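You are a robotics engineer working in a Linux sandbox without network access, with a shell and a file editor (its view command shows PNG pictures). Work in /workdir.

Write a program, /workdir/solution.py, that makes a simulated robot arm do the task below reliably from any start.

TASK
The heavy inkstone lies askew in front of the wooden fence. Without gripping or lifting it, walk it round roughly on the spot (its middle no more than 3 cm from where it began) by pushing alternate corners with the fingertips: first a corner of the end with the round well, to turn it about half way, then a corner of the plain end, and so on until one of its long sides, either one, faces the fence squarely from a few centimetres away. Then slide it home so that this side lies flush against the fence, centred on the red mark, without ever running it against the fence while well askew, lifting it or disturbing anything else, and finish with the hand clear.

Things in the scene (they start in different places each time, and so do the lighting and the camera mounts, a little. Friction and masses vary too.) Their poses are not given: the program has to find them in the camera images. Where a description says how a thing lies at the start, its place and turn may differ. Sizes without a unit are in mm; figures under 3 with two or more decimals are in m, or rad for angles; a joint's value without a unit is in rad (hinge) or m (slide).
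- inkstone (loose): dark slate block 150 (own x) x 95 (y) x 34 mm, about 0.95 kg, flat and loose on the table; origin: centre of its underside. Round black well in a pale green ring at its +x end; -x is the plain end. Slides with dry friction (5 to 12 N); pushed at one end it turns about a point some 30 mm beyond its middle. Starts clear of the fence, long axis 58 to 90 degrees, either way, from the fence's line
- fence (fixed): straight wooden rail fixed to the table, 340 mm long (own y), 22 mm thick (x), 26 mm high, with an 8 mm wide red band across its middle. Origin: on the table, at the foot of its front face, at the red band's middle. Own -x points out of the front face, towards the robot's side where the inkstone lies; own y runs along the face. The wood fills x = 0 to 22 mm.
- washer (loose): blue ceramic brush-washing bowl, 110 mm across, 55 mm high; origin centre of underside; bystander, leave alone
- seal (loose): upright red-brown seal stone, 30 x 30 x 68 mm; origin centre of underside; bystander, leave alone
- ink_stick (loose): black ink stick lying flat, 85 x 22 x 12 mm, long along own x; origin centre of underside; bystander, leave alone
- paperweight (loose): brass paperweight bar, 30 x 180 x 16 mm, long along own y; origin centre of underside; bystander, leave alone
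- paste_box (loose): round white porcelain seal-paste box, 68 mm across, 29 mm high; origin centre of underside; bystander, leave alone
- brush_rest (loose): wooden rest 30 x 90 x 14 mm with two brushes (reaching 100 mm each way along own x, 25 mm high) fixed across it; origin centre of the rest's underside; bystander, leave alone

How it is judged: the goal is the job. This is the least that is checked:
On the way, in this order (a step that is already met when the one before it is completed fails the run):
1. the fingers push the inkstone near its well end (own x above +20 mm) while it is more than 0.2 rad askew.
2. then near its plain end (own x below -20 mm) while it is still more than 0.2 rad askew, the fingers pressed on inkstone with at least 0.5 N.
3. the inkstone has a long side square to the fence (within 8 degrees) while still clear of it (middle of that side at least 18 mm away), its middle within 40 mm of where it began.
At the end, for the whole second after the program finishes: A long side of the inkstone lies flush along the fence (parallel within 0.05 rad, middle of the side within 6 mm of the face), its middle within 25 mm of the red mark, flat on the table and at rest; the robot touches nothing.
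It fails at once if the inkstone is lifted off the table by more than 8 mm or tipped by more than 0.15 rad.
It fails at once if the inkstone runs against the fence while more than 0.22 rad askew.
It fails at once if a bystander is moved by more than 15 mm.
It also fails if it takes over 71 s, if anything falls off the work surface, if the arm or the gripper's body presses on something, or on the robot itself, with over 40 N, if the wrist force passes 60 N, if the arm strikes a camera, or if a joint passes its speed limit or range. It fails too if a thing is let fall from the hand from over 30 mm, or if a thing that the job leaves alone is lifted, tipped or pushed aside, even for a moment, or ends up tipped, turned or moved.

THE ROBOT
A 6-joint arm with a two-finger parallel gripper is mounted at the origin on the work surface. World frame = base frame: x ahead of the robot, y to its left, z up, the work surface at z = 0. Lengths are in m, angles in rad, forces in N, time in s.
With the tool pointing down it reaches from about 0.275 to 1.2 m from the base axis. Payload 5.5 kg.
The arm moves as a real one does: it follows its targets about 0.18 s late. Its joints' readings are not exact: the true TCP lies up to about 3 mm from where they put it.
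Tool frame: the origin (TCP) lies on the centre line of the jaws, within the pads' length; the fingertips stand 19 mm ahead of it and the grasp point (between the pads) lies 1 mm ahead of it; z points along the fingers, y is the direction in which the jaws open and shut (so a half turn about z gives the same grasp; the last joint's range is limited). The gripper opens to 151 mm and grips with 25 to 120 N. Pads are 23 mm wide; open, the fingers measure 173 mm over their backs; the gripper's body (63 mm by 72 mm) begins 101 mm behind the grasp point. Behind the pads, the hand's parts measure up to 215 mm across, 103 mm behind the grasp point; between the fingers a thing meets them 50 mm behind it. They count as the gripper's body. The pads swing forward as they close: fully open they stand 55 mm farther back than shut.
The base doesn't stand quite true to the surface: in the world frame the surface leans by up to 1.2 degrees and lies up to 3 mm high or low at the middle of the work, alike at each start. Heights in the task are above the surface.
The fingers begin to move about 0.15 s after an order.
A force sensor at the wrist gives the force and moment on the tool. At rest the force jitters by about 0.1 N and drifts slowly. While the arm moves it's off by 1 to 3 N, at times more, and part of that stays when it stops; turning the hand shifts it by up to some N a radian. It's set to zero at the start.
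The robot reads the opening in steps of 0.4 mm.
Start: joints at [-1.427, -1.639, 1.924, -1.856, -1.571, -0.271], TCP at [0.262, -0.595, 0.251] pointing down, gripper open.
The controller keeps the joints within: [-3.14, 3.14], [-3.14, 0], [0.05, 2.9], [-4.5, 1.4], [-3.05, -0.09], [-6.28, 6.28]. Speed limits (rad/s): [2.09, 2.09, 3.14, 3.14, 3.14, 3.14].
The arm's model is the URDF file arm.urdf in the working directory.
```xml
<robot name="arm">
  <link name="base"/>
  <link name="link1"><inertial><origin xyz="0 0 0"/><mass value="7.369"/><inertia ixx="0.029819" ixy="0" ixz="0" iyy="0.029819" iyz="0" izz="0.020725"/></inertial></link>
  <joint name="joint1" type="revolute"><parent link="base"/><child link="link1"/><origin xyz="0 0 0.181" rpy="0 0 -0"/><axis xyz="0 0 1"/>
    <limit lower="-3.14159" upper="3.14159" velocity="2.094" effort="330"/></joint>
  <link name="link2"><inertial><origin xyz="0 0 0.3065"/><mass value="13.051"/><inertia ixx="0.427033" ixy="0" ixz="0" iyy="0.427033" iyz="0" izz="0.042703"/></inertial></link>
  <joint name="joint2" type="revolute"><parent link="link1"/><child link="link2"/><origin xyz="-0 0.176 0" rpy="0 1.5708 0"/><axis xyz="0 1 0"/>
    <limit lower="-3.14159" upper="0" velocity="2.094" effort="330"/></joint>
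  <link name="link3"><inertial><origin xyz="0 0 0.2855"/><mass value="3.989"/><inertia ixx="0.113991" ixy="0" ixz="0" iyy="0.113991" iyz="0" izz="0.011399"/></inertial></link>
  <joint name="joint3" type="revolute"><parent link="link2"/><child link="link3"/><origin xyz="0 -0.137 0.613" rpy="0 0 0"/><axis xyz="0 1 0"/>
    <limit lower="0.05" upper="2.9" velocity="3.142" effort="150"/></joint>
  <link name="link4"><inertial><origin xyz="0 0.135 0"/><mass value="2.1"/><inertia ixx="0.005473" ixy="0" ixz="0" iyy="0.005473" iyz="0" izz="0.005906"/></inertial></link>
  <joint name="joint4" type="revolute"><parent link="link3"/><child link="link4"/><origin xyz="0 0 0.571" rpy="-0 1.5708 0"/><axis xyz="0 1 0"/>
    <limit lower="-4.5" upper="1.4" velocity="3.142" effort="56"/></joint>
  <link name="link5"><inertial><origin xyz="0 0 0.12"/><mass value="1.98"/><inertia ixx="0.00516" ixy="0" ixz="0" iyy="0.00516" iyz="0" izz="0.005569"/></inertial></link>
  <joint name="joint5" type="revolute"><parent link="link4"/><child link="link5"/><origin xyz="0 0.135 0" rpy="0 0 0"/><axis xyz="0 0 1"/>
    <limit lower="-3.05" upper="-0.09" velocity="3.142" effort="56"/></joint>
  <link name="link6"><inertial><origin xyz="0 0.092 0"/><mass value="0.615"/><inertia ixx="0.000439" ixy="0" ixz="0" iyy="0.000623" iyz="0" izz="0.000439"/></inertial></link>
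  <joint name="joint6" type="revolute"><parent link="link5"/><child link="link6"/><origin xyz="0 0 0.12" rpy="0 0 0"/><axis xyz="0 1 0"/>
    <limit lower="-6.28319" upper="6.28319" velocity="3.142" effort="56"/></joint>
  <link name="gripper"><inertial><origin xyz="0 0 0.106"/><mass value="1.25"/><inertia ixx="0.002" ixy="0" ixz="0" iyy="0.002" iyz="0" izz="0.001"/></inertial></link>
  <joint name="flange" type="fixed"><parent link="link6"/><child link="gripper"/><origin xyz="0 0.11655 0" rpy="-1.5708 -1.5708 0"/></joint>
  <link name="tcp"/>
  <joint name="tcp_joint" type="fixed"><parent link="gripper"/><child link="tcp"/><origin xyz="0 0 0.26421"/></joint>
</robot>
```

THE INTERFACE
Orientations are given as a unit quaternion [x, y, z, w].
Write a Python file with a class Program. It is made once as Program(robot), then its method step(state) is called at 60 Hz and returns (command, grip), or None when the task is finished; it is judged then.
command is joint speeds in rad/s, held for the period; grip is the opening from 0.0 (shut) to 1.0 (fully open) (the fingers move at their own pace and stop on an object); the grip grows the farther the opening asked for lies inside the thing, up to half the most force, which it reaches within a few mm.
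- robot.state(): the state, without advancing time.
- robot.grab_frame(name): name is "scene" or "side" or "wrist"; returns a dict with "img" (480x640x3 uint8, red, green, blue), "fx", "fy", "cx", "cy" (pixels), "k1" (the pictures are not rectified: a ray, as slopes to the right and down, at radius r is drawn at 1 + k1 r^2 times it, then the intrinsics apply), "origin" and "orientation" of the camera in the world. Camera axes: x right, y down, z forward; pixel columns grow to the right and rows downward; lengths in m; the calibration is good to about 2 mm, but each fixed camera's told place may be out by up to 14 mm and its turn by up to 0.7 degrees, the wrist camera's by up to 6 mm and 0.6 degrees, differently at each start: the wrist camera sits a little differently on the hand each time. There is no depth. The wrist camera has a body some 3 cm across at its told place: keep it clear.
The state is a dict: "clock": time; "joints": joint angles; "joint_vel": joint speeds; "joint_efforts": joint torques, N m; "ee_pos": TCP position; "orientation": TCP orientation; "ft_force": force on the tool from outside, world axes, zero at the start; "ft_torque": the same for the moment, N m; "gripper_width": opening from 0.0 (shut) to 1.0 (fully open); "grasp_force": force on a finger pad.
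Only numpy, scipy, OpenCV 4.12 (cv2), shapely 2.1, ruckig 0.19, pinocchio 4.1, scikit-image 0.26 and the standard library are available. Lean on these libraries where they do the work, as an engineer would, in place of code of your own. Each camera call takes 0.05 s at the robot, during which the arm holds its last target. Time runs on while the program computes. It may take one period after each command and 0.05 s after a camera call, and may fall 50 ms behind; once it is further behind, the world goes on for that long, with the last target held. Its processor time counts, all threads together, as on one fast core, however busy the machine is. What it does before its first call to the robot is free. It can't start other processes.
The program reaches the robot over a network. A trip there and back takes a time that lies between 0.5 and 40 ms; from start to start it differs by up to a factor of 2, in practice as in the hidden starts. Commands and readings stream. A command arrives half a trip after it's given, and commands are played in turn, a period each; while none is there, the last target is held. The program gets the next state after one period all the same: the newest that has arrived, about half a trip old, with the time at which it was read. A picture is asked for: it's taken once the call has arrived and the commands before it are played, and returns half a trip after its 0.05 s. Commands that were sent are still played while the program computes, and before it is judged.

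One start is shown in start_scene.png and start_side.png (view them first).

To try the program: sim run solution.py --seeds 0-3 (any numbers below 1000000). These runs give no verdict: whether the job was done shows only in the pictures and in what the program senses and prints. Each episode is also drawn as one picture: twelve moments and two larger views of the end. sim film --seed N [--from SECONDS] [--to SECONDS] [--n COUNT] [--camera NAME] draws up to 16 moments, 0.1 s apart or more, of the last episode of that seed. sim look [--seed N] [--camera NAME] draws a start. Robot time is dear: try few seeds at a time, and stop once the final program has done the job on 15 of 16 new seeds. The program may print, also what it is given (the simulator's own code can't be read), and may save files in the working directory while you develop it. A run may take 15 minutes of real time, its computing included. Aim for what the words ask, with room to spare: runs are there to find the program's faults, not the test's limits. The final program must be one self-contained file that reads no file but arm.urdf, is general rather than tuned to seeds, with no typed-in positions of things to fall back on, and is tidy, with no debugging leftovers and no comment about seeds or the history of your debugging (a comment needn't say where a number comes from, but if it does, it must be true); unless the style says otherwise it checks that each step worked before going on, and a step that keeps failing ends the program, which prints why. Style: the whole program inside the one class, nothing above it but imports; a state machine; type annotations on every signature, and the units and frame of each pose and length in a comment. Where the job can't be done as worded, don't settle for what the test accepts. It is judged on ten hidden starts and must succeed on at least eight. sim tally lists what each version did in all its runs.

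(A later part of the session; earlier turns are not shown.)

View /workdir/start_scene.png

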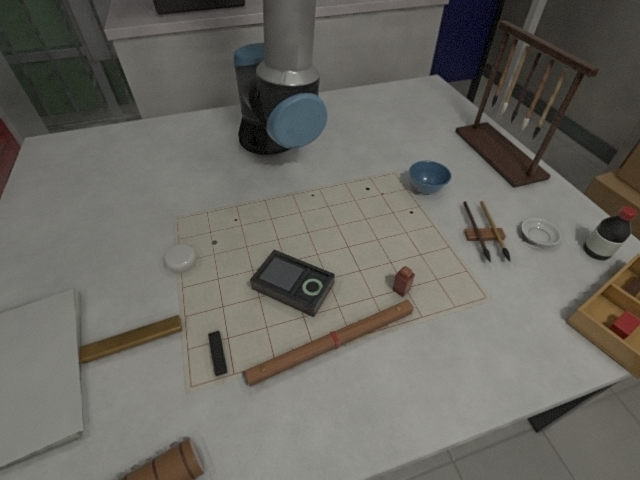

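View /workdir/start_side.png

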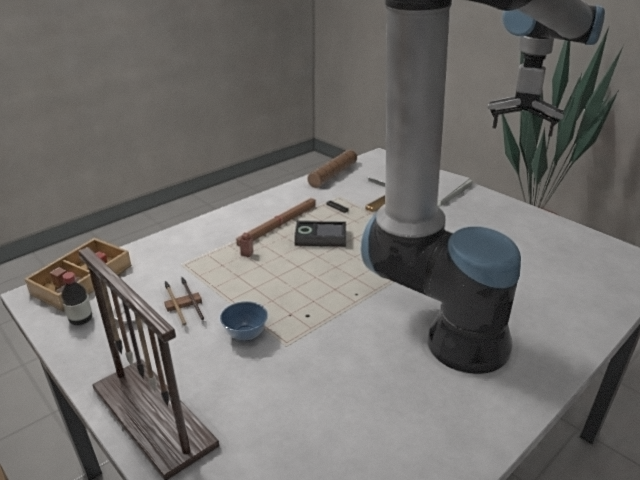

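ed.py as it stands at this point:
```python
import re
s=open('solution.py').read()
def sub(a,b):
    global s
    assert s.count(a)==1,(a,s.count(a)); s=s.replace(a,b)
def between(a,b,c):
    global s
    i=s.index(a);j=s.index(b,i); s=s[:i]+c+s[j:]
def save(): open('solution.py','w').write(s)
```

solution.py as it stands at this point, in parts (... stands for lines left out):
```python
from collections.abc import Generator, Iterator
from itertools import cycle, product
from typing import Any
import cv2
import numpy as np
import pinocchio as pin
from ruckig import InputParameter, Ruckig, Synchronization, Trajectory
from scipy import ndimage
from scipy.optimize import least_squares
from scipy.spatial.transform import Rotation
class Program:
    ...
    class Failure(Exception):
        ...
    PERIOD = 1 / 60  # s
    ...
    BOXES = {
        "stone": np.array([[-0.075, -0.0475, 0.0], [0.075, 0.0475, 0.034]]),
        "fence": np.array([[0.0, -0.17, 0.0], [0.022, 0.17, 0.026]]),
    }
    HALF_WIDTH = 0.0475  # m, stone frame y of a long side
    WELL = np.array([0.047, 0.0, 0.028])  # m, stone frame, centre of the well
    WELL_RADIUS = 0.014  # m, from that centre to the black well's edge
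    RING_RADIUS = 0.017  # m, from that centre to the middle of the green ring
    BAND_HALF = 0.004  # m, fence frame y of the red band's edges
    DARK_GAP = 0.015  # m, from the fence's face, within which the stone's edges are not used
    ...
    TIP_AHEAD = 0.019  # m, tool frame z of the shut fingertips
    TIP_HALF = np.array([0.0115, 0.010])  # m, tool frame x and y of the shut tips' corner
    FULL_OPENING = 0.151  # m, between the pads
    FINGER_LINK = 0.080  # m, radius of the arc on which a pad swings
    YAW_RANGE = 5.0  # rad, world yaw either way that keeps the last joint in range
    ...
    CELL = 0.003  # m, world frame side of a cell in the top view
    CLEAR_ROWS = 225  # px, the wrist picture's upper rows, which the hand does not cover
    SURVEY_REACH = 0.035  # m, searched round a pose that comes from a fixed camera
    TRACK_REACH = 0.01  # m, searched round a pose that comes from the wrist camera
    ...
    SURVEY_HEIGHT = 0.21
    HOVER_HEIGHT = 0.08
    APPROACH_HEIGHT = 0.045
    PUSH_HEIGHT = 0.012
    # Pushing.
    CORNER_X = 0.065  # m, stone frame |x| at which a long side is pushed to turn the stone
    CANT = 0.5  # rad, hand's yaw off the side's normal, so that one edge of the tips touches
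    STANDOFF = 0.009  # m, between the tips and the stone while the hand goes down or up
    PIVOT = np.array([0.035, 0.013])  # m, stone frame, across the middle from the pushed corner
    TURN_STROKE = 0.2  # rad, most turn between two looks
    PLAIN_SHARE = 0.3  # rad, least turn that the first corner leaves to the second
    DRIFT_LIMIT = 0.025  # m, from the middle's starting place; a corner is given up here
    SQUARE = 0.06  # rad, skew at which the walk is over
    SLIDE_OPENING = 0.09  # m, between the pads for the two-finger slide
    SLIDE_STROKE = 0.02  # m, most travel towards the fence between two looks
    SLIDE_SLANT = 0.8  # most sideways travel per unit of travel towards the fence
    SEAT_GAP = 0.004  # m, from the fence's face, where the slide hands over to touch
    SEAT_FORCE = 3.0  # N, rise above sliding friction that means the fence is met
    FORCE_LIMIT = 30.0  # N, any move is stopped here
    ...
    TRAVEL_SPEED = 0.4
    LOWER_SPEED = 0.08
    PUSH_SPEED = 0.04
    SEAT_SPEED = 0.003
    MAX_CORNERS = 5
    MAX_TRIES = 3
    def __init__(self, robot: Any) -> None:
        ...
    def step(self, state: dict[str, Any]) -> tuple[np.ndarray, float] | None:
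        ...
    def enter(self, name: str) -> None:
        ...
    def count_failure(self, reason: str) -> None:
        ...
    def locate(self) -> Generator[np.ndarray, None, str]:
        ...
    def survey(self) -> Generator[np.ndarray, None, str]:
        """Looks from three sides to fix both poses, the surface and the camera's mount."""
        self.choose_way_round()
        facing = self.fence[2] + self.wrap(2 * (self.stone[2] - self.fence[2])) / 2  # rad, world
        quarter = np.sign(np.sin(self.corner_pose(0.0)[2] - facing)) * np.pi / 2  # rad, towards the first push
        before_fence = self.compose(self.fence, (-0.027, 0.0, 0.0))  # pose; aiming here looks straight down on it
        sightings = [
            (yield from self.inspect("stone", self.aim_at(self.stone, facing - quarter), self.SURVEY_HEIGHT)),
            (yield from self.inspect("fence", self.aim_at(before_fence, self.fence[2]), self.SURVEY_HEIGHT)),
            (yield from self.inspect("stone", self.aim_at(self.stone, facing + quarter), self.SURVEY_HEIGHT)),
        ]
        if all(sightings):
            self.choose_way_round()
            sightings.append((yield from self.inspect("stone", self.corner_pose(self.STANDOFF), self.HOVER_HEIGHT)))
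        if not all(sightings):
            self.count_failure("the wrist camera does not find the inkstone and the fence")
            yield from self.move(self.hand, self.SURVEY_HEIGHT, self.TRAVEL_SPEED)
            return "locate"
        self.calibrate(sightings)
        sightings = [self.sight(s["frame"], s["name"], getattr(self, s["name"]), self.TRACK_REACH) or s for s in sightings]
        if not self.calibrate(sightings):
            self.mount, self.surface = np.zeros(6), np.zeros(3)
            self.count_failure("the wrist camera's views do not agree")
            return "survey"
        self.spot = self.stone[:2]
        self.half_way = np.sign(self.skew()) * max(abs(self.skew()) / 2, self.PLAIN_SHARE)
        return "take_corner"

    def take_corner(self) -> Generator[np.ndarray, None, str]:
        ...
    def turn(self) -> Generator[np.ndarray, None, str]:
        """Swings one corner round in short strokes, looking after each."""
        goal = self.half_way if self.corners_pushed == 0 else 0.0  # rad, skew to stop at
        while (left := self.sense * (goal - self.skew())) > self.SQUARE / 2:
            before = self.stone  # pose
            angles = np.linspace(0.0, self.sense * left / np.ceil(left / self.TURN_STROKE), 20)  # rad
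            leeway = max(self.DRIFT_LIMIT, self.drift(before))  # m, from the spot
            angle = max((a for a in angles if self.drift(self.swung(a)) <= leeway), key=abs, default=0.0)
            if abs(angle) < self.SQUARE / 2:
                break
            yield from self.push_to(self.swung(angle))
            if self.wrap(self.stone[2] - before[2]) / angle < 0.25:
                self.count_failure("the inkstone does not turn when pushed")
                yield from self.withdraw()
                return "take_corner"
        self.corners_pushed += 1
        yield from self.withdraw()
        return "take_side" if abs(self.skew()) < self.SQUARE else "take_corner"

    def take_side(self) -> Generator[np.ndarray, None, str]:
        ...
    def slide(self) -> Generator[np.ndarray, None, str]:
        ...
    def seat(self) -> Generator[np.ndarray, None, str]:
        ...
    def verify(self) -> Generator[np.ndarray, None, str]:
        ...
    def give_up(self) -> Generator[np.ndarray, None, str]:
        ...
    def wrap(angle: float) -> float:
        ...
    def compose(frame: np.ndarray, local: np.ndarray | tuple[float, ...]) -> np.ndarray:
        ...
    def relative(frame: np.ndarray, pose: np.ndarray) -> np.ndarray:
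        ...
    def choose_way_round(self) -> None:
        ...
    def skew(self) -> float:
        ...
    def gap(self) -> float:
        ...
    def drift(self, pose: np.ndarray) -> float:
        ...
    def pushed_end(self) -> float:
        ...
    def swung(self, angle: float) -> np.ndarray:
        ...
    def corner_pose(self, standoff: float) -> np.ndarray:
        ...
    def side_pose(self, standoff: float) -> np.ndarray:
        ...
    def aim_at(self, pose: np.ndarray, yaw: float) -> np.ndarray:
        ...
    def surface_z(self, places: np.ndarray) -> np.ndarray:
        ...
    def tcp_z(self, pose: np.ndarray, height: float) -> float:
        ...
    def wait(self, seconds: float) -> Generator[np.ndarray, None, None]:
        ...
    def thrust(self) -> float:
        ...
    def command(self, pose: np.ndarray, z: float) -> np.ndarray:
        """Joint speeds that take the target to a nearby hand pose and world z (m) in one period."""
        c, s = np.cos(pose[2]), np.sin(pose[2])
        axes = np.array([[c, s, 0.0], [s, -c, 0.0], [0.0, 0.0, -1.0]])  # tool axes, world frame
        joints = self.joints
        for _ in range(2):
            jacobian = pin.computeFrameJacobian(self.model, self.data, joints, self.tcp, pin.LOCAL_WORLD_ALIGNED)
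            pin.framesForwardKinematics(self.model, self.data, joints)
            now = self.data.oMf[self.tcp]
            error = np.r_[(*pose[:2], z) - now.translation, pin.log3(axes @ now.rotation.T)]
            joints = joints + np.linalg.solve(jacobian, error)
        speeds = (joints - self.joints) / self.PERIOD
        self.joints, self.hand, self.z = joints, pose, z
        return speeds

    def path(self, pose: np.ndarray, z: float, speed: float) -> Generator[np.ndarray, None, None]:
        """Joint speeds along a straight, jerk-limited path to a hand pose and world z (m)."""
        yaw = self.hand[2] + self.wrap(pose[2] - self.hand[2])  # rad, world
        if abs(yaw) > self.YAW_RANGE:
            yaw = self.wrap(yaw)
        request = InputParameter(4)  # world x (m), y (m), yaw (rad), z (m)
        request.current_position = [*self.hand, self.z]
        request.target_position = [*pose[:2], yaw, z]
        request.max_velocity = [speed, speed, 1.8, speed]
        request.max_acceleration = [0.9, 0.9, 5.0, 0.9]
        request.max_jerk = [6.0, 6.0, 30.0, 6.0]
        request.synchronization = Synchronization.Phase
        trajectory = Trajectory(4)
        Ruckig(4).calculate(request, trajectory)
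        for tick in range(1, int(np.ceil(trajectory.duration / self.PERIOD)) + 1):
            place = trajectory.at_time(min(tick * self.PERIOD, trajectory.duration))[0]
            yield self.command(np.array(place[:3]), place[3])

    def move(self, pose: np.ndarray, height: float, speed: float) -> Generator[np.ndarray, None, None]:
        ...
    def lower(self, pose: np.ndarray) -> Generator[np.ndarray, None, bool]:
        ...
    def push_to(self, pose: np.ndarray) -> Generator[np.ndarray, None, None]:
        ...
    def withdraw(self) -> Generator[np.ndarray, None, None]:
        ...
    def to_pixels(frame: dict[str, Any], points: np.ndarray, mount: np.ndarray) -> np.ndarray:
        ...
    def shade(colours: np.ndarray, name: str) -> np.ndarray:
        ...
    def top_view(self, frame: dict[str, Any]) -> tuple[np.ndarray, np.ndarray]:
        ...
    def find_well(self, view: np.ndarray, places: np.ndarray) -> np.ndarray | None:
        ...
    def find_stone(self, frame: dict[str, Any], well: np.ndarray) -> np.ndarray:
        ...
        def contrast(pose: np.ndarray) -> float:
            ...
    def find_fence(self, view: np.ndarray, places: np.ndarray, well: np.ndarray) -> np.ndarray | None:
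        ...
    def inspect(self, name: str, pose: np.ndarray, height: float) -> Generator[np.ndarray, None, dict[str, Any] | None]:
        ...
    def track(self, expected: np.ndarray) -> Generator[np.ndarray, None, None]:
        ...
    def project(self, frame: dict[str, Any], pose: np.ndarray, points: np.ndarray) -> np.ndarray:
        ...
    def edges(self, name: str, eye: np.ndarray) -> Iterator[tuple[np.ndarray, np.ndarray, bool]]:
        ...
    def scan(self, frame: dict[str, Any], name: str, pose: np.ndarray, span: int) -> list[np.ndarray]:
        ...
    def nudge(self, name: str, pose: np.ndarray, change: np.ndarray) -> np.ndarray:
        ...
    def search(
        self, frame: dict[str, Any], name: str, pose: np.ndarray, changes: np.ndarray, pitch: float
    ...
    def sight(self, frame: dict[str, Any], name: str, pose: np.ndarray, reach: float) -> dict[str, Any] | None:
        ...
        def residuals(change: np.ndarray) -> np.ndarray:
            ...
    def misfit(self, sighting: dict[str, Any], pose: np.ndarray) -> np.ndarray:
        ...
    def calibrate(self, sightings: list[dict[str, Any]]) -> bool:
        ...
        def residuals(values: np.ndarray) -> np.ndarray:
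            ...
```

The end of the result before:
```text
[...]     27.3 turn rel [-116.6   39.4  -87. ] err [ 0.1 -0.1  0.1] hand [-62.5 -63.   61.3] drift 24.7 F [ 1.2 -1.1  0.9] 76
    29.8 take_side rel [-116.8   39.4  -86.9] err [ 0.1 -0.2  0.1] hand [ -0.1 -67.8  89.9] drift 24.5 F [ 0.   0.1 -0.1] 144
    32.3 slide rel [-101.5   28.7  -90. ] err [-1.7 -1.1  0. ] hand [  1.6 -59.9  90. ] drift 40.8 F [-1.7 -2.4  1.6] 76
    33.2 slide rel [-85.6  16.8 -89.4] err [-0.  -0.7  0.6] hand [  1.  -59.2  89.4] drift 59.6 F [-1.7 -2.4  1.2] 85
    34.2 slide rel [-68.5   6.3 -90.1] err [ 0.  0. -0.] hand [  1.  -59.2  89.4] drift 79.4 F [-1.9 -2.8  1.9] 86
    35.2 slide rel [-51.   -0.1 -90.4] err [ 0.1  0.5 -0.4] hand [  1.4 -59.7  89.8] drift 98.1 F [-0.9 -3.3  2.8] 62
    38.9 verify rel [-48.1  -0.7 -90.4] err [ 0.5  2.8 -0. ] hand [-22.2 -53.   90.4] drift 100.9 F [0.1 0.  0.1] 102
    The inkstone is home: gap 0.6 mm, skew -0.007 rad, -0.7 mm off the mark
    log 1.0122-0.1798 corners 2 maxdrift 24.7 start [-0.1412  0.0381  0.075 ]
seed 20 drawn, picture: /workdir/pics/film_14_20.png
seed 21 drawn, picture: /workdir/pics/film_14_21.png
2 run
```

```bash
cd /workdir; python3 - <<'E'
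from ed import *
sub('''        sightings = [self.sight(s["frame"], s["name"], getattr(self, s["name"]), self.TRACK_REACH) or s for s in sightings]
''','''        sightings = [  # the edges are matched afresh with the corrected camera
            self.sight(s["frame"], s["name"], getattr(self, s["name"]), self.TRACK_REACH) or s for s in sightings
        ]
''')
sub("DRIFT_LIMIT = 0.025","DRIFT_LIMIT = 0.026")
sub('''        self.corners_pushed += 1
''','''        self.corners_pushed += 1
        print(f"Corner {self.corners_pushed}: skew {self.skew():.2f} rad, middle {self.drift(self.stone):.3f} m adrift")
''')
save()
E
cat solution.py
```

View /workdir/pics/film_14_21.png

```text
from collections.abc import Generator, Iterator
from itertools import cycle, product
from typing import Any

import cv2
import numpy as np
import pinocchio as pin
from ruckig import InputParameter, Ruckig, Synchronization, Trajectory
from scipy import ndimage
from scipy.optimize import least_squares
from scipy.spatial.transform import Rotation


class Program:
    """Walks the inkstone round by alternate corners, then slides it against the fence.

    States: locate -> survey -> (take_corner -> turn, once per corner) -> take_side
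    -> slide -> seat -> verify -> done. A step that keeps failing leads to give_up.
    Each state is a generator that yields joint speeds and returns the next state's name.

    Units are m, rad, N and s throughout. A "pose" is (x, y, yaw) in the world frame unless
    its comment names another frame. The hand always points down; its yaw is that of the
    tool's x axis, which is the side that pushes and the side the wrist camera is on.
    """

    class Failure(Exception):
        """A step cannot be completed; the message says why."""

    PERIOD = 1 / 60  # s

    # Boxes as (low corner, high corner): m, each in the thing's own frame.
    BOXES = {
        "stone": np.array([[-0.075, -0.0475, 0.0], [0.075, 0.0475, 0.034]]),
        "fence": np.array([[0.0, -0.17, 0.0], [0.022, 0.17, 0.026]]),
    }
    HALF_WIDTH = 0.0475  # m, stone frame y of a long side
    WELL = np.array([0.047, 0.0, 0.028])  # m, stone frame, centre of the well
    WELL_RADIUS = 0.014  # m, from that centre to the black well's edge
    RING_RADIUS = 0.017  # m, from that centre to the middle of the green ring
    BAND_HALF = 0.004  # m, fence frame y of the red band's edges
    DARK_GAP = 0.015  # m, from the fence's face, within which the stone's edges are not used

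    # The hand.
    TIP_AHEAD = 0.019  # m, tool frame z of the shut fingertips
    TIP_HALF = np.array([0.0115, 0.010])  # m, tool frame x and y of the shut tips' corner
    FULL_OPENING = 0.151  # m, between the pads
    FINGER_LINK = 0.080  # m, radius of the arc on which a pad swings
    YAW_RANGE = 5.0  # rad, world yaw either way that keeps the last joint in range

    # Seeing.
    CELL = 0.003  # m, world frame side of a cell in the top view
    CLEAR_ROWS = 225  # px, the wrist picture's upper rows, which the hand does not cover
    SURVEY_REACH = 0.035  # m, searched round a pose that comes from a fixed camera
    TRACK_REACH = 0.01  # m, searched round a pose that comes from the wrist camera

    # Heights of the fingertips: m above the surface.
    SURVEY_HEIGHT = 0.21
    HOVER_HEIGHT = 0.08
    APPROACH_HEIGHT = 0.045
    PUSH_HEIGHT = 0.012

    # Pushing.
    CORNER_X = 0.065  # m, stone frame |x| at which a long side is pushed to turn the stone
    CANT = 0.5  # rad, hand's yaw off the side's normal, so that one edge of the tips touches
    STANDOFF = 0.009  # m, between the tips and the stone while the hand goes down or up
    PIVOT = np.array([0.035, 0.013])  # m, stone frame, across the middle from the pushed corner
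    TURN_STROKE = 0.2  # rad, most turn between two looks
    PLAIN_SHARE = 0.3  # rad, least turn that the first corner leaves to the second
    DRIFT_LIMIT = 0.026  # m, from the middle's starting place; a corner is given up here
    SQUARE = 0.06  # rad, skew at which the walk is over
    SLIDE_OPENING = 0.09  # m, between the pads for the two-finger slide
    SLIDE_STROKE = 0.02  # m, most travel towards the fence between two looks
    SLIDE_SLANT = 0.8  # most sideways travel per unit of travel towards the fence
    SEAT_GAP = 0.004  # m, from the fence's face, where the slide hands over to touch
    SEAT_FORCE = 3.0  # N, rise above sliding friction that means the fence is met
    FORCE_LIMIT = 30.0  # N, any move is stopped here

    # Speeds of the TCP: m/s along each world axis.
    TRAVEL_SPEED = 0.4
    LOWER_SPEED = 0.08
    PUSH_SPEED = 0.04
    SEAT_SPEED = 0.003

    MAX_CORNERS = 5
    MAX_TRIES = 3

    def __init__(self, robot: Any) -> None:
        self.robot = robot
        self.model = pin.buildModelFromUrdf("arm.urdf")
        self.data = self.model.createData()
        self.tcp = self.model.getFrameId("tcp")
        self.states = {
            "locate": self.locate,
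            "survey": self.survey,
            "take_corner": self.take_corner,
            "turn": self.turn,
            "take_side": self.take_side,
            "slide": self.slide,
            "seat": self.seat,
            "verify": self.verify,
            "give_up": self.give_up,
        }
        self.failures: dict[str, int] = {}
        self.fixed_cameras = cycle(("scene", "side"))

        self.stone = np.zeros(3)  # pose, latest estimate
        self.fence = np.zeros(3)  # pose
        self.spot = np.zeros(2)  # m, world x and y at which the stone's middle began
        self.mount = np.zeros(6)  # wrist camera's error: shift (m), turn (rad), camera frame
        self.surface = np.zeros(3)  # world z at the spot (m), slopes along world x and y
        self.square_yaw = 0.0  # rad, fence frame yaw that the stone is turned to
        self.half_way = 0.0  # rad, skew at which the first corner is left
        self.friction = 0.0  # N, most thrust felt in the slide
        self.corners_pushed = 0
        self.sense = 1.0  # +1 while the stone is turned anticlockwise, -1 clockwise

        self.sensed = robot.state()
        self.joints = np.array(self.sensed["joints"])  # rad, commanded
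        x, y, self.z = self.sensed["ee_pos"]  # m, world; z is the TCP's commanded height
        axes = Rotation.from_quat(self.sensed["orientation"]).as_matrix()
        self.hand = np.array([x, y, np.arctan2(axes[1, 0], axes[0, 0])])  # pose, commanded
        self.opening = 0.0  # m, commanded between the pads

        self.state = "locate"
        self.routine = self.locate()

    def step(self, state: dict[str, Any]) -> tuple[np.ndarray, float] | None:
        self.sensed = state
        while self.state != "done":
            try:
                return next(self.routine), self.opening / self.FULL_OPENING
            except StopIteration as finished:
                self.enter(finished.value)
            except self.Failure as failure:
                print(f"Stopping in state {self.state}: {failure}")
                self.enter("done" if self.state == "give_up" else "give_up")
        return None

    def enter(self, name: str) -> None:
        self.state = name
        if name != "done":
            self.routine = self.states[name]()

    def count_failure(self, reason: str) -> None:
        """Allows another try, unless the same thing has gone wrong too often."""
        self.failures[reason] = self.failures.get(reason, 0) + 1
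        if self.failures[reason] >= self.MAX_TRIES:
            raise self.Failure(f"{reason} ({self.MAX_TRIES} tries)")
        print(f"Trying again: {reason}")

    # ---------------------------------------------------------------- states

    def locate(self) -> Generator[np.ndarray, None, str]:
        """Finds the stone and the fence roughly, with the other fixed camera at each new try."""
        yield from self.wait(0.05)
        self.mount, self.surface = np.zeros(6), np.zeros(3)
        frame = self.robot.grab_frame(next(self.fixed_cameras))
        view, places = self.top_view(frame)
        well = self.find_well(view, places)  # m, world x and y
        fence = None if well is None else self.find_fence(view, places, well)  # pose
        if fence is None:
            self.count_failure("the fixed cameras do not show the inkstone and the fence")
            return "locate"
        self.stone, self.fence = self.find_stone(frame, well), fence
        self.spot = self.stone[:2]
        return "survey"

    def survey(self) -> Generator[np.ndarray, None, str]:
        """Looks from three sides to fix both poses, the surface and the camera's mount."""
        self.choose_way_round()
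        facing = self.fence[2] + self.wrap(2 * (self.stone[2] - self.fence[2])) / 2  # rad, world
        quarter = np.sign(np.sin(self.corner_pose(0.0)[2] - facing)) * np.pi / 2  # rad, towards the first push
        before_fence = self.compose(self.fence, (-0.027, 0.0, 0.0))  # pose; aiming here looks straight down on it
        sightings = [
            (yield from self.inspect("stone", self.aim_at(self.stone, facing - quarter), self.SURVEY_HEIGHT)),
            (yield from self.inspect("fence", self.aim_at(before_fence, self.fence[2]), self.SURVEY_HEIGHT)),
            (yield from self.inspect("stone", self.aim_at(self.stone, facing + quarter), self.SURVEY_HEIGHT)),
        ]
        if all(sightings):
            self.choose_way_round()
            sightings.append((yield from self.inspect("stone", self.corner_pose(self.STANDOFF), self.HOVER_HEIGHT)))
        if not all(sightings):
            self.count_failure("the wrist camera does not find the inkstone and the fence")
            yield from self.move(self.hand, self.SURVEY_HEIGHT, self.TRAVEL_SPEED)
            return "locate"
        self.calibrate(sightings)
        sightings = [  # the edges are matched afresh with the corrected camera
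            self.sight(s["frame"], s["name"], getattr(self, s["name"]), self.TRACK_REACH) or s for s in sightings
        ]
        if not self.calibrate(sightings):
            self.mount, self.surface = np.zeros(6), np.zeros(3)
            self.count_failure("the wrist camera's views do not agree")
            return "survey"
        self.spot = self.stone[:2]
        self.half_way = np.sign(self.skew()) * max(abs(self.skew()) / 2, self.PLAIN_SHARE)
        return "take_corner"

    def take_corner(self) -> Generator[np.ndarray, None, str]:
        """Sets the shut fingertips against the next corner."""
        if self.corners_pushed >= self.MAX_CORNERS:
            raise self.Failure(f"the inkstone is still askew after {self.MAX_CORNERS} corners")
        self.sense = -np.sign(self.skew())
        self.opening = 0.0
        yield from self.move(self.corner_pose(self.STANDOFF), self.HOVER_HEIGHT, self.TRAVEL_SPEED)
        yield from self.track(self.stone)
        if not (yield from self.lower(self.corner_pose(self.STANDOFF))):
            return "take_corner"
        yield from self.move(self.corner_pose(0.0), self.PUSH_HEIGHT, self.PUSH_SPEED)
        return "turn"

    def turn(self) -> Generator[np.ndarray, None, str]:
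        """Swings one corner round in short strokes, looking after each."""
        goal = self.half_way if self.corners_pushed == 0 else 0.0  # rad, skew to stop at
        while (left := self.sense * (goal - self.skew())) > self.SQUARE / 2:
            before = self.stone  # pose
            angles = np.linspace(0.0, self.sense * left / np.ceil(left / self.TURN_STROKE), 20)  # rad
            leeway = max(self.DRIFT_LIMIT, self.drift(before))  # m, from the spot
            angle = max((a for a in angles if self.drift(self.swung(a)) <= leeway), key=abs, default=0.0)
            if abs(angle) < self.SQUARE / 2:
                break
            yield from self.push_to(self.swung(angle))
            if self.wrap(self.stone[2] - before[2]) / angle < 0.25:
                self.count_failure("the inkstone does not turn when pushed")
                yield from self.withdraw()
                return "take_corner"
        self.corners_pushed += 1
        print(f"Corner {self.corners_pushed}: skew {self.skew():.2f} rad, middle {self.drift(self.stone):.3f} m adrift")
        yield from self.withdraw()
        return "take_side" if abs(self.skew()) < self.SQUARE else "take_corner"

    def take_side(self) -> Generator[np.ndarray, None, str]:
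        """Sets the parted fingertips against the long side that faces away from the fence."""
        self.opening = self.SLIDE_OPENING
        yield from self.move(self.side_pose(self.STANDOFF), self.HOVER_HEIGHT, self.TRAVEL_SPEED)
        yield from self.track(self.stone)
        if not (yield from self.lower(self.side_pose(self.STANDOFF))):
            return "take_side"
        yield from self.move(self.side_pose(self.SEAT_GAP / 2), self.PUSH_HEIGHT, self.PUSH_SPEED)
        return "slide"

    def slide(self) -> Generator[np.ndarray, None, str]:
        """Pushes the stone, held square by two fingers, to just short of the red mark."""
        while (left := self.gap() - self.SEAT_GAP) > self.SEAT_GAP / 2:
            travel = left / np.ceil(left / self.SLIDE_STROKE)  # m, fence frame x
            x, y, yaw = self.relative(self.fence, self.stone)  # stone's pose, fence frame
            slant = np.clip(-y / max(travel, 0.8 * left), -self.SLIDE_SLANT, self.SLIDE_SLANT)
            yield from self.push_to(self.compose(self.fence, (x + travel, y + slant * travel, yaw - self.skew())))
            self.friction = max(self.friction, self.thrust())
            if abs(self.skew()) > 2 * self.SQUARE:
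                self.count_failure("the inkstone swings askew in the slide")
                yield from self.withdraw()
                return "take_side"
            if self.relative(self.fence, self.stone)[0] - x < 0.25 * travel:
                self.count_failure("the inkstone does not slide when pushed")
                yield from self.withdraw()
                return "take_side"
        return "seat"

    def seat(self) -> Generator[np.ndarray, None, str]:
        """Creeps on until the force rises above sliding friction, then lets go."""
        ahead = np.array([np.cos(self.fence[2]), np.sin(self.fence[2]), 0.0])  # world, into the fence
        goal = self.hand + ahead * (self.gap() + self.SEAT_GAP)  # pose
        for command in self.path(goal, self.z, self.SEAT_SPEED):
            yield command
            if self.thrust() > self.friction + self.SEAT_FORCE:
                break
        yield from self.withdraw()
        return "verify"

    def verify(self) -> Generator[np.ndarray, None, str]:
        """Checks from above, with the hand clear, that the stone is flush and centred."""
        yield from self.move(self.aim_at(self.stone, self.fence[2]), self.SURVEY_HEIGHT, self.TRAVEL_SPEED)
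        yield from self.track(self.stone)
        off_mark = self.relative(self.fence, self.stone)[1]  # m, fence frame y
        result = f"gap {self.gap() * 1e3:.1f} mm, skew {self.skew():.3f} rad, {off_mark * 1e3:.1f} mm off the mark"
        if self.gap() > 0.003 or abs(self.skew()) > 0.025:
            self.count_failure("the inkstone is not flush with the fence")
            return "take_side"
        if abs(off_mark) > 0.012:
            raise self.Failure(f"the inkstone is flush but not centred: {result}")
        print(f"The inkstone is home: {result}")
        return "done"

    def give_up(self) -> Generator[np.ndarray, None, str]:
        """Leaves the hand clear of everything."""
        if self.z < self.tcp_z(self.hand, self.HOVER_HEIGHT):
            yield from self.withdraw()
        yield from self.wait(0.4)
        return "done"

    # -------------------------------------------------------------- geometry
< truncated lines 292-419 >
...for the fingertips between the inkstone and the fence")
        if abs(self.sensed["gripper_width"] * self.FULL_OPENING - self.opening) > 0.003:
            self.count_failure("the fingers have not reached their opening")
            return False
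        yield from self.move(pose, self.APPROACH_HEIGHT, self.TRAVEL_SPEED)
        unloaded = self.sensed["ft_force"][2]  # N, world z
        for command in self.path(pose, self.tcp_z(pose, self.PUSH_HEIGHT), self.LOWER_SPEED):
            yield command
            if self.sensed["ft_force"][2] - unloaded > 10.0:
                yield from self.path(pose, self.tcp_z(pose, self.HOVER_HEIGHT), self.TRAVEL_SPEED)
                self.count_failure("the fingertips meet something on the way down")
                return False
        return True

    def push_to(self, pose: np.ndarray) -> Generator[np.ndarray, None, None]:
        """Moves the hand as if it were fixed to a stone that goes to `pose`, then looks."""
        hold = self.relative(self.stone, self.hand)  # hand pose, stone frame
        yield from self.move(self.compose(pose, hold), self.PUSH_HEIGHT, self.PUSH_SPEED)
        yield from self.track(pose)

    def withdraw(self) -> Generator[np.ndarray, None, None]:
        """Backs the tips off the stone, then raises them."""
        clear = self.compose(self.hand, (-self.STANDOFF, 0.0, 0.0))  # pose
        yield from self.path(clear, self.z, self.LOWER_SPEED)
        yield from self.wait(0.1)
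        yield from self.path(clear, self.tcp_z(clear, self.HOVER_HEIGHT), self.TRAVEL_SPEED)

    # ------------------------------------------------- rough search, fixed cameras

    @staticmethod
    def to_pixels(frame: dict[str, Any], points: np.ndarray, mount: np.ndarray) -> np.ndarray:
        """Pixels (column, row) of world points (m), given the camera's mounting error."""
        told = (points - frame["origin"]) @ Rotation.from_quat(frame["orientation"]).as_matrix()
        rays = (told - mount[:3]) @ Rotation.from_rotvec(mount[3:]).as_matrix()  # m, camera frame
        slopes = rays[..., :2] / rays[..., 2:]
        slopes *= 1 + frame["k1"] * np.sum(slopes**2, axis=-1, keepdims=True)
        return slopes * (frame["fx"], frame["fy"]) + (frame["cx"], frame["cy"])

    @staticmethod
    def shade(colours: np.ndarray, name: str) -> np.ndarray:
        """How strongly RGB colours show the named material."""
        red, green, blue = np.moveaxis(colours.astype(np.float32) + 8, -1, 0)
        if name == "stone":
            return (2 * blue - 3 * red) / 128  # dark and bluish
        tints = {"fence": red - blue, "band": red - 2 * green + blue, "ring": green - np.maximum(red, blue)}
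        return 3 * tints[name] / (red + green + blue)

    def top_view(self, frame: dict[str, Any]) -> tuple[np.ndarray, np.ndarray]:
        """The arm's reach seen from above at the fence's height, and each cell's world x, y (m)."""
        x, y = np.meshgrid(np.arange(0.2, 1.0, self.CELL), np.arange(-0.55, 0.55, self.CELL))
        points = np.dstack([x, y, np.full_like(x, self.BOXES["fence"][1, 2])])  # m, world
        pixels = self.to_pixels(frame, points, np.zeros(6)).astype(np.float32)
        view = cv2.remap(frame["img"], pixels, None, cv2.INTER_LINEAR, borderValue=(128, 128, 128))
        return view, points[..., :2]

    def find_well(self, view: np.ndarray, places: np.ndarray) -> np.ndarray | None:
        """World x and y (m) of the greenest ring-sized spot in a top view."""
        green = self.shade(view, "ring").clip(0)
        radius = self.RING_RADIUS / self.CELL  # cells
        spots = ndimage.gaussian_filter(green, 0.7 * radius) - ndimage.gaussian_filter(green, 2 * radius)
        _, score, _, (column, row) = cv2.minMaxLoc(spots)
        return places[row, column] if score > 0.008 else None

    def find_stone(self, frame: dict[str, Any], well: np.ndarray) -> np.ndarray:
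        """The pose, about the well at world x and y (m), whose silhouette stands out darkest."""
        dark = self.shade(frame["img"], "stone")
        corners = np.array(list(product(*self.BOXES["stone"].T)))  # m, stone frame

        def contrast(pose: np.ndarray) -> float:
            hull = cv2.convexHull(np.rint(self.project(frame, pose, corners)).astype(np.int32))
            inside = cv2.fillConvexPoly(np.zeros(dark.shape, np.uint8), hull, 1)
            around = cv2.dilate(inside, np.ones((9, 9), np.uint8)) - inside
            return cv2.mean(dark, inside)[0] - cv2.mean(dark, around)[0]

        yaws = np.radians(np.arange(-180, 180, 4))
        return max((self.compose(np.array([*well, yaw]), (-self.WELL[0], 0.0, 0.0)) for yaw in yaws), key=contrast)

    def find_fence(self, view: np.ndarray, places: np.ndarray, well: np.ndarray) -> np.ndarray | None:
        """Pose of the fence-sized wooden bar near the well (world x and y, m), facing the robot."""
        near = np.linalg.norm(places - well, axis=2) < 0.22  # m, from the well
        wood = self.shade(view, "fence").clip(0, 0.6)
        half = np.ptp(self.BOXES["fence"], axis=0) / 2  # m, fence frame
        border = 0.018  # m, of bare surface round the bar
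        cells = int((half[1] + border) / self.CELL) + 1
        y, x = np.mgrid[-cells : cells + 1, -cells : cells + 1] * self.CELL  # m, world, from the bar's centre
        best, pose = 0.08, None
        for yaw in np.radians(np.arange(-90, 90, 2)):
            c, s = np.cos(yaw), np.sin(yaw)
            beyond = np.maximum(abs(c * x + s * y) - half[0], abs(c * y - s * x) - half[1])  # m, outside the bar
            inside, around = beyond <= 0, (beyond > 0) & (beyond < border)
            contrast = cv2.filter2D(wood, -1, inside / inside.sum() - around / around.sum())
            _, score, _, (column, row) = cv2.minMaxLoc(near * contrast)
            if score > best:
                best, pose = score, self.compose(np.array([*places[row, column], yaw]), (-half[0], 0.0, 0.0))
        return pose

    # ------------------------------------------------ outline fitting, wrist camera

    def inspect(self, name: str, pose: np.ndarray, height: float) -> Generator[np.ndarray, None, dict[str, Any] | None]:
        """Sights a roughly known thing from a hand pose, tips `height` (m) up, and updates its pose."""
        yield from self.move(pose, height, self.TRAVEL_SPEED)
        yield from self.wait(0.5)
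        sighting = self.sight(self.robot.grab_frame("wrist"), name, getattr(self, name), self.SURVEY_REACH)
        if sighting is not None:
            setattr(self, name, sighting["pose"])
        return sighting

    def track(self, expected: np.ndarray) -> Generator[np.ndarray, None, None]:
        """Lets the arm settle and measures the stone's pose near an expected pose."""
        for attempt in range(1, self.MAX_TRIES + 1):
            yield from self.wait(0.35)
            sighting = self.sight(self.robot.grab_frame("wrist"), "stone", expected, self.TRACK_REACH * attempt)
            if sighting is not None:
                self.stone = sighting["pose"]
                return
        raise self.Failure("the wrist camera has lost the inkstone")

    def project(self, frame: dict[str, Any], pose: np.ndarray, points: np.ndarray) -> np.ndarray:
        """Wrist pixels of points (m) given in the own frame of a thing at a pose."""
        world = Rotation.from_rotvec((0.0, 0.0, pose[2])).apply(points) + (*pose[:2], 0.0)  # m
        world[:, 2] += self.surface_z(world)
        return self.to_pixels(frame, world, self.mount)

    def edges(self, name: str, eye: np.ndarray) -> Iterator[tuple[np.ndarray, np.ndarray, bool]]:
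        """A thing's edges as (points along it, a point inside it, whether it is the band's or well's).

        Points and the camera's x and y, `eye`, are in m in the thing's own frame. A top edge
        counts only where the side below it is hidden, so that it stands out against the table.
        """
        box = self.BOXES[name]
        top = np.array([*box.mean(axis=0)[:2], box[1, 2]])  # m, own frame, middle of the top
        for limit, axis in np.argwhere([eye > box[0, :2] - 0.005, eye < box[1, :2] + 0.005]):
            ends = box.copy()  # m, own frame
            ends[:, axis], ends[:, 2] = box[limit, axis], top[2]
            yield np.linspace(*ends, max(10, int(np.ptp(ends[:, 1 - axis]) / 0.004)))[1:-1], top, False
        if name == "fence":
            for y in (-self.BAND_HALF, self.BAND_HALF):
                yield np.linspace((box[0, 0], y, top[2]), (box[1, 0], y, top[2]), 18)[1:-1], top, True
        else:
            angles = np.linspace(0, 2 * np.pi, 32, endpoint=False)
            circle = np.column_stack([np.cos(angles), np.sin(angles), np.zeros_like(angles)])
            yield self.WELL + self.WELL_RADIUS * circle, self.WELL, True

    def scan(self, frame: dict[str, Any], name: str, pose: np.ndarray, span: int) -> list[np.ndarray]:
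        """Samples a wrist picture `span` px each way across the edges of a thing at a pose.

        Gives, for each edge point in view: the point (m, own frame), its outward normal in
        the picture, the edge strength along that normal, and whether it is the band's or well's.
        """
        corner = (frame["img"].shape[1] - 3, self.CLEAR_ROWS)  # px, far corner of the clear view
        rows = []
        for points, inside, is_mark in self.edges(name, self.relative(pose, frame["origin"])[:2]):
            pixels = self.project(frame, pose, points)
            normals = np.gradient(pixels, axis=0)[:, ::-1] * (1, -1)
            outward = np.sign(np.sum(normals * (pixels - self.project(frame, pose, inside[None]))))
            normals *= outward / np.linalg.norm(normals, axis=1, keepdims=True)
            lines = (pixels[:, None] + normals[:, None] * np.arange(-span, span + 1)[:, None]).astype(np.float32)
            colours = cv2.remap(frame["img"], lines, None, cv2.INTER_LINEAR, borderMode=cv2.BORDER_REPLICATE)
            material = self.shade(colours, "band" if is_mark and name == "fence" else name)
            strength = ndimage.gaussian_filter1d(-material, 1.0, order=1, mode="nearest").clip(0)
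            strength -= ndimage.grey_opening(strength, (1, 9))  # drops shadows' soft edges
            visible = np.all((lines > 2) & (lines < corner), axis=-1)
            if name == "stone":  # edges close to the fence are lost in the dark gap
                x, _, yaw = self.relative(self.fence, pose)  # stone's pose, fence frame
                visible[x + points[:, :2] @ (np.cos(yaw), -np.sin(yaw)) > -self.DARK_GAP] = False
            row = (points, normals, strength * visible, np.full(len(points), is_mark))
            rows.append([values[visible.any(axis=1)] for values in row])
        return [np.concatenate(values) for values in zip(*rows)]

    def nudge(self, name: str, pose: np.ndarray, change: np.ndarray) -> np.ndarray:
        """A thing's pose after a change: own x (m), own y (m), and the swing of its ends (m)."""
        return self.compose(pose, change / (1.0, 1.0, self.BOXES[name].max()))

    def search(
        self, frame: dict[str, Any], name: str, pose: np.ndarray, changes: np.ndarray, pitch: float
    ) -> np.ndarray:
        """The nudged pose whose outline lies on the strongest edges; `changes` are `pitch` (m) apart."""
        zoom = frame["fx"] / (frame["origin"][2] - self.BOXES[name][1, 2])  # px per m
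        span = int(zoom * abs(changes).sum(axis=1).max()) + 5  # px
        points, normals, strength, _ = self.scan(frame, name, pose, span)
        if len(points) == 0:
            return pose
        pixels = self.project(frame, pose, points)
        moved = [self.project(frame, self.nudge(name, pose, change), points) for change in np.eye(3) * pitch]
        rates = np.sum((np.array(moved) - pixels) * normals, axis=2) / pitch  # px per m
        columns = np.rint(changes @ rates + span).astype(int).clip(0, 2 * span)
        support = ndimage.gaussian_filter1d(strength.clip(0, 0.3), 0.5 * pitch * zoom)
        scores = support[np.arange(len(points)), columns].sum(axis=1)
        nearness = 1 - 0.01 * np.sum(changes**2, axis=1) / changes.max() ** 2
        return self.nudge(name, pose, changes[np.argmax(scores * nearness)])

    def sight(self, frame: dict[str, Any], name: str, pose: np.ndarray, reach: float) -> dict[str, Any] | None:
        """Fits a thing's outline within `reach` (m) of a pose; None if the picture does not bear it out."""
        cube = np.array(list(product(range(-7, 8), repeat=3)))
        cross = np.vstack([np.outer(range(-100, 101), axis) for axis in np.eye(3)[:2]])
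        for grid, pitch in ((cube, reach / 7), (cube, reach / 20), (cross, reach / 50), (cube, 0.0003)):
            pose = self.search(frame, name, pose, grid * pitch, pitch)

        span = 4  # px
        points, normals, strength, on_mark = self.scan(frame, name, pose, span)
        found = (strength.max(axis=1) > 0.04) & (abs(strength.argmax(axis=1) - span) < span)
        if found.sum() < max(40, 0.65 * len(points)) or found[on_mark].sum() < 0.5 * on_mark.sum() - 2:
            return None
        weights = strength[found] ** 4
        offsets = weights @ np.arange(-span, span + 1) / weights.sum(axis=1)  # px
        points, normals = points[found], normals[found]
        pixels = self.project(frame, pose, points) + normals * offsets[:, None]
        sighting = {"frame": frame, "name": name, "points": points, "normals": normals, "pixels": pixels}

        def residuals(change: np.ndarray) -> np.ndarray:
            return np.r_[self.misfit(sighting, self.nudge(name, pose, change)), change / 0.005]

        fit = least_squares(residuals, np.zeros(3), loss="soft_l1", x_scale=0.001)
        sighting["pose"] = self.nudge(name, pose, fit.x)
        return sighting

    def misfit(self, sighting: dict[str, Any], pose: np.ndarray) -> np.ndarray:
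        """Distances (px) from the edges seen to the outline of the thing at a pose."""
        pixels = self.project(sighting["frame"], pose, sighting["points"])
        return np.sum((pixels - sighting["pixels"]) * sighting["normals"], axis=1)

    def calibrate(self, sightings: list[dict[str, Any]]) -> bool:
        """Fits both poses, the mount and the surface to all sightings; says whether they agree."""
        # Expected sizes: mount's shift (m) and turn (rad), surface's height (m) and slopes.
        spread = np.array([0.003] * 3 + [0.006] * 3 + [0.003, 0.012, 0.012])

        def residuals(values: np.ndarray) -> np.ndarray:
            self.stone, self.fence, self.mount, self.surface = np.split(values.copy(), [3, 6, 12])
            poses = {"stone": self.stone, "fence": self.fence}
            return np.concatenate([self.misfit(s, poses[s["name"]]) for s in sightings] + [values[6:] / spread])

        start = np.r_[self.stone, self.fence, self.mount, self.surface]
        fit = least_squares(residuals, start, loss="soft_l1", x_scale="jac")
        return bool(np.percentile(abs(residuals(fit.x)), 80) < 1.5)
```

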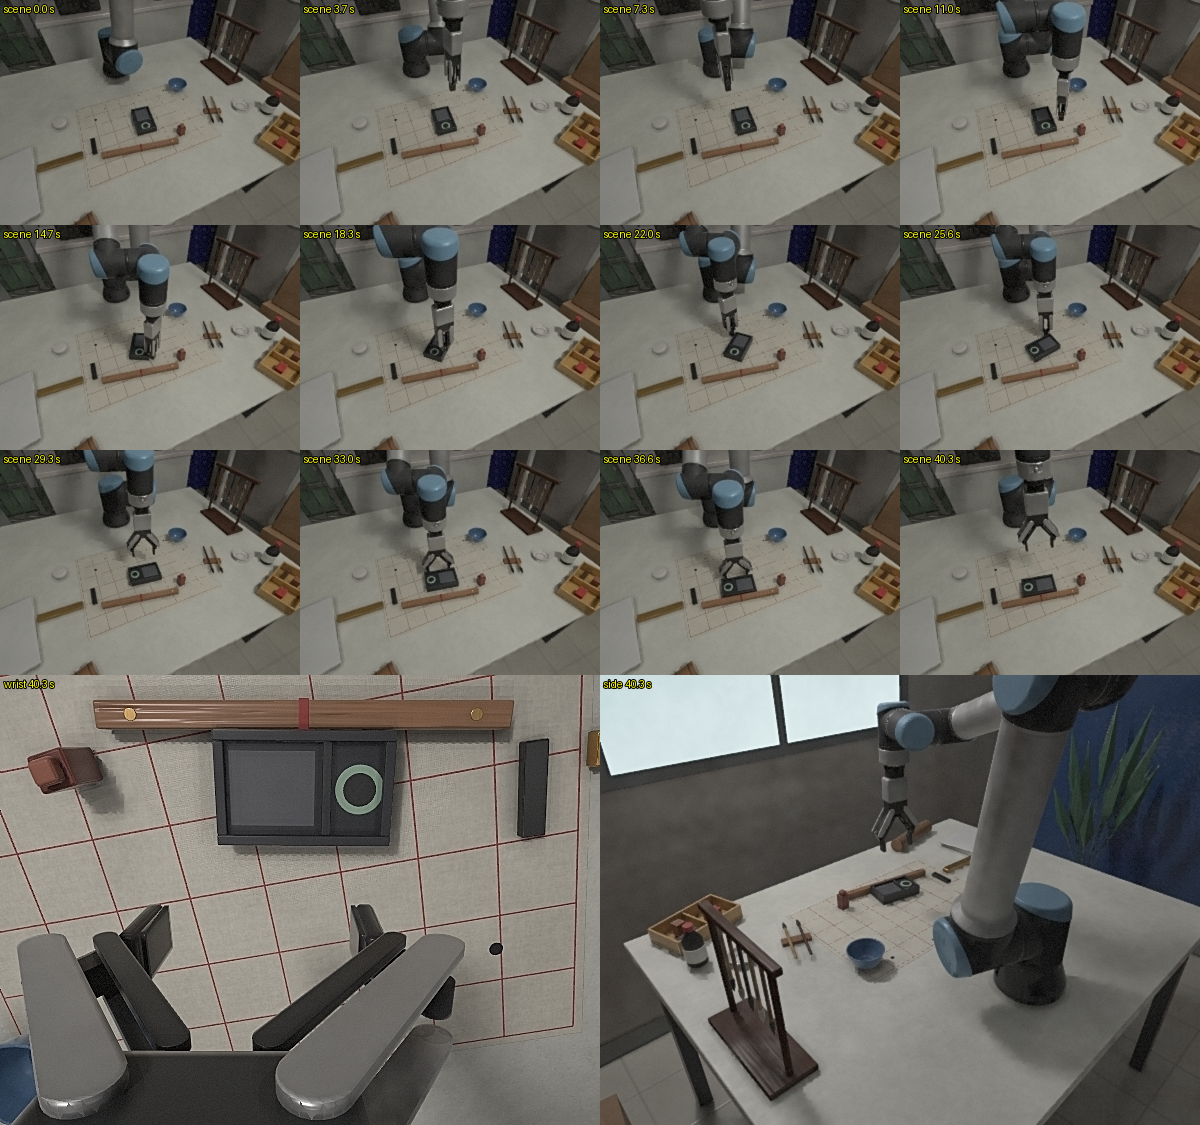

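```bash
cd /workdir; python3 - <<'E'
from ed import *
sub("> self.SQUARE / 2:\n            before","> self.SQUARE / 2:  # rad\n            before")
sub("> self.SEAT_GAP / 2:\n","> self.SEAT_GAP / 2:  # m, fence frame x\n")
sub('"""Wrist pixels of points','"""Pixels of points')
sub("            slant = np.clip(","            # Aims to be level with the mark a little before the fence is reached.\n            slant = np.clip(")
sub("        for grid, pitch in (","        # Coarse to fine; each pitch is in m, in the thing's own frame.\n        for grid, pitch in (")
sub("            return np.r_[self.misfit(sighting","            # The second term holds the pose in any direction that no edge fixes.\n            return np.r_[self.misfit(sighting")
sub("fence, fence\n" if False else "self.find_stone(frame, well), fence\n","self.find_stone(frame, well), fence  # poses\n")
sub("trajectory.duration))[0]\n","trajectory.duration))[0]  # as in the request\n")
sub("pin.log3(axes @ now.rotation.T)]\n","pin.log3(axes @ now.rotation.T)]  # m and rad, world\n")
sub("now = self.data.oMf[self.tcp]\n","now = self.data.oMf[self.tcp]  # tool frame in the world, m\n")
save()
E
awk 'length>120{print FNR}' solution.py; sim run solution.py --seeds 100-105
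```

```text
seed 100: ran (34.85 s, 0.55 s of it while the program computed)
  peaks (forces smoothed over 0.04 s; joint_speed as a share of its limit): {'wrist_N': 14.51, 'joint_speed': 0.6}
  printed:
    Corner 1: skew -0.31 rad, middle 0.011 m adrift
    Corner 2: skew 0.00 rad, middle 0.004 m adrift
    The inkstone is home: gap 0.3 mm, skew 0.002 rad, -1.0 mm off the mark
seed 101: ran (39.03 s, 0.52 s of it while the program computed)
  peaks (forces smoothed over 0.04 s; joint_speed as a share of its limit): {'wrist_N': 10.49, 'joint_speed': 0.62}
  printed:
    Corner 1: skew -0.61 rad, middle 0.023 m adrift
    Corner 2: skew 0.00 rad, middle 0.014 m adrift
    The inkstone is home: gap 0.3 mm, skew 0.002 rad, -0.4 mm off the mark
seed 102: ran (37.24 s, 0.53 s of it while the program computed)
  peaks (forces smoothed over 0.04 s; joint_speed as a share of its limit): {'wrist_N': 13.9, 'joint_speed': 0.61}
  printed:
    Corner 1: skew -0.50 rad, middle 0.019 m adrift
    Corner 2: skew -0.00 rad, middle 0.009 m adrift
    The inkstone is home: gap 0.2 mm, skew 0.003 rad, -0.3 mm off the mark
seed 103: ran (36.39 s, 0.53 s of it while the program computed)
  peaks (forces smoothed over 0.04 s; joint_speed as a share of its limit): {'wrist_N': 14.71, 'joint_speed': 0.62}
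  printed:
    Corner 1: skew -0.45 rad, middle 0.017 m adrift
    Corner 2: skew 0.00 rad, middle 0.008 m adrift
    The inkstone is home: gap 0.3 mm, skew -0.001 rad, -0.5 mm off the mark
seed 104: ran (37.74 s, 0.49 s of it while the program computed)
  peaks (forces smoothed over 0.04 s; joint_speed as a share of its limit): {'wrist_N': 12.98, 'joint_speed': 0.61}
  printed:
    Corner 1: skew -0.58 rad, middle 0.022 m adrift
    Corner 2: skew -0.00 rad, middle 0.012 m adrift
    The inkstone is home: gap 0.5 mm, skew -0.001 rad, -0.7 mm off the mark
seed 105: ran (37.8 s, 0.51 s of it while the program computed)
  peaks (forces smoothed over 0.04 s; joint_speed as a share of its limit): {'wrist_N': 14.58, 'joint_speed': 0.63}
  printed:
    Corner 1: skew -0.51 rad, middle 0.019 m adrift
    Corner 2: skew -0.00 rad, middle 0.010 m adrift
    The inkstone is home: gap -0.1 mm, skew 0.004 rad, 0.0 mm off the mark
seed 100 drawn, picture: /workdir/pics/film_20_100.png
seed 101 drawn, picture: /workdir/pics/film_20_101.png
seed 102 drawn, picture: /workdir/pics/film_20_102.png
seed 103 drawn, picture: /workdir/pics/film_20_103.png
seed 104 drawn, picture: /workdir/pics/film_20_104.png
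seed 105 drawn, picture: /workdir/pics/film_20_105.png
6 run
```

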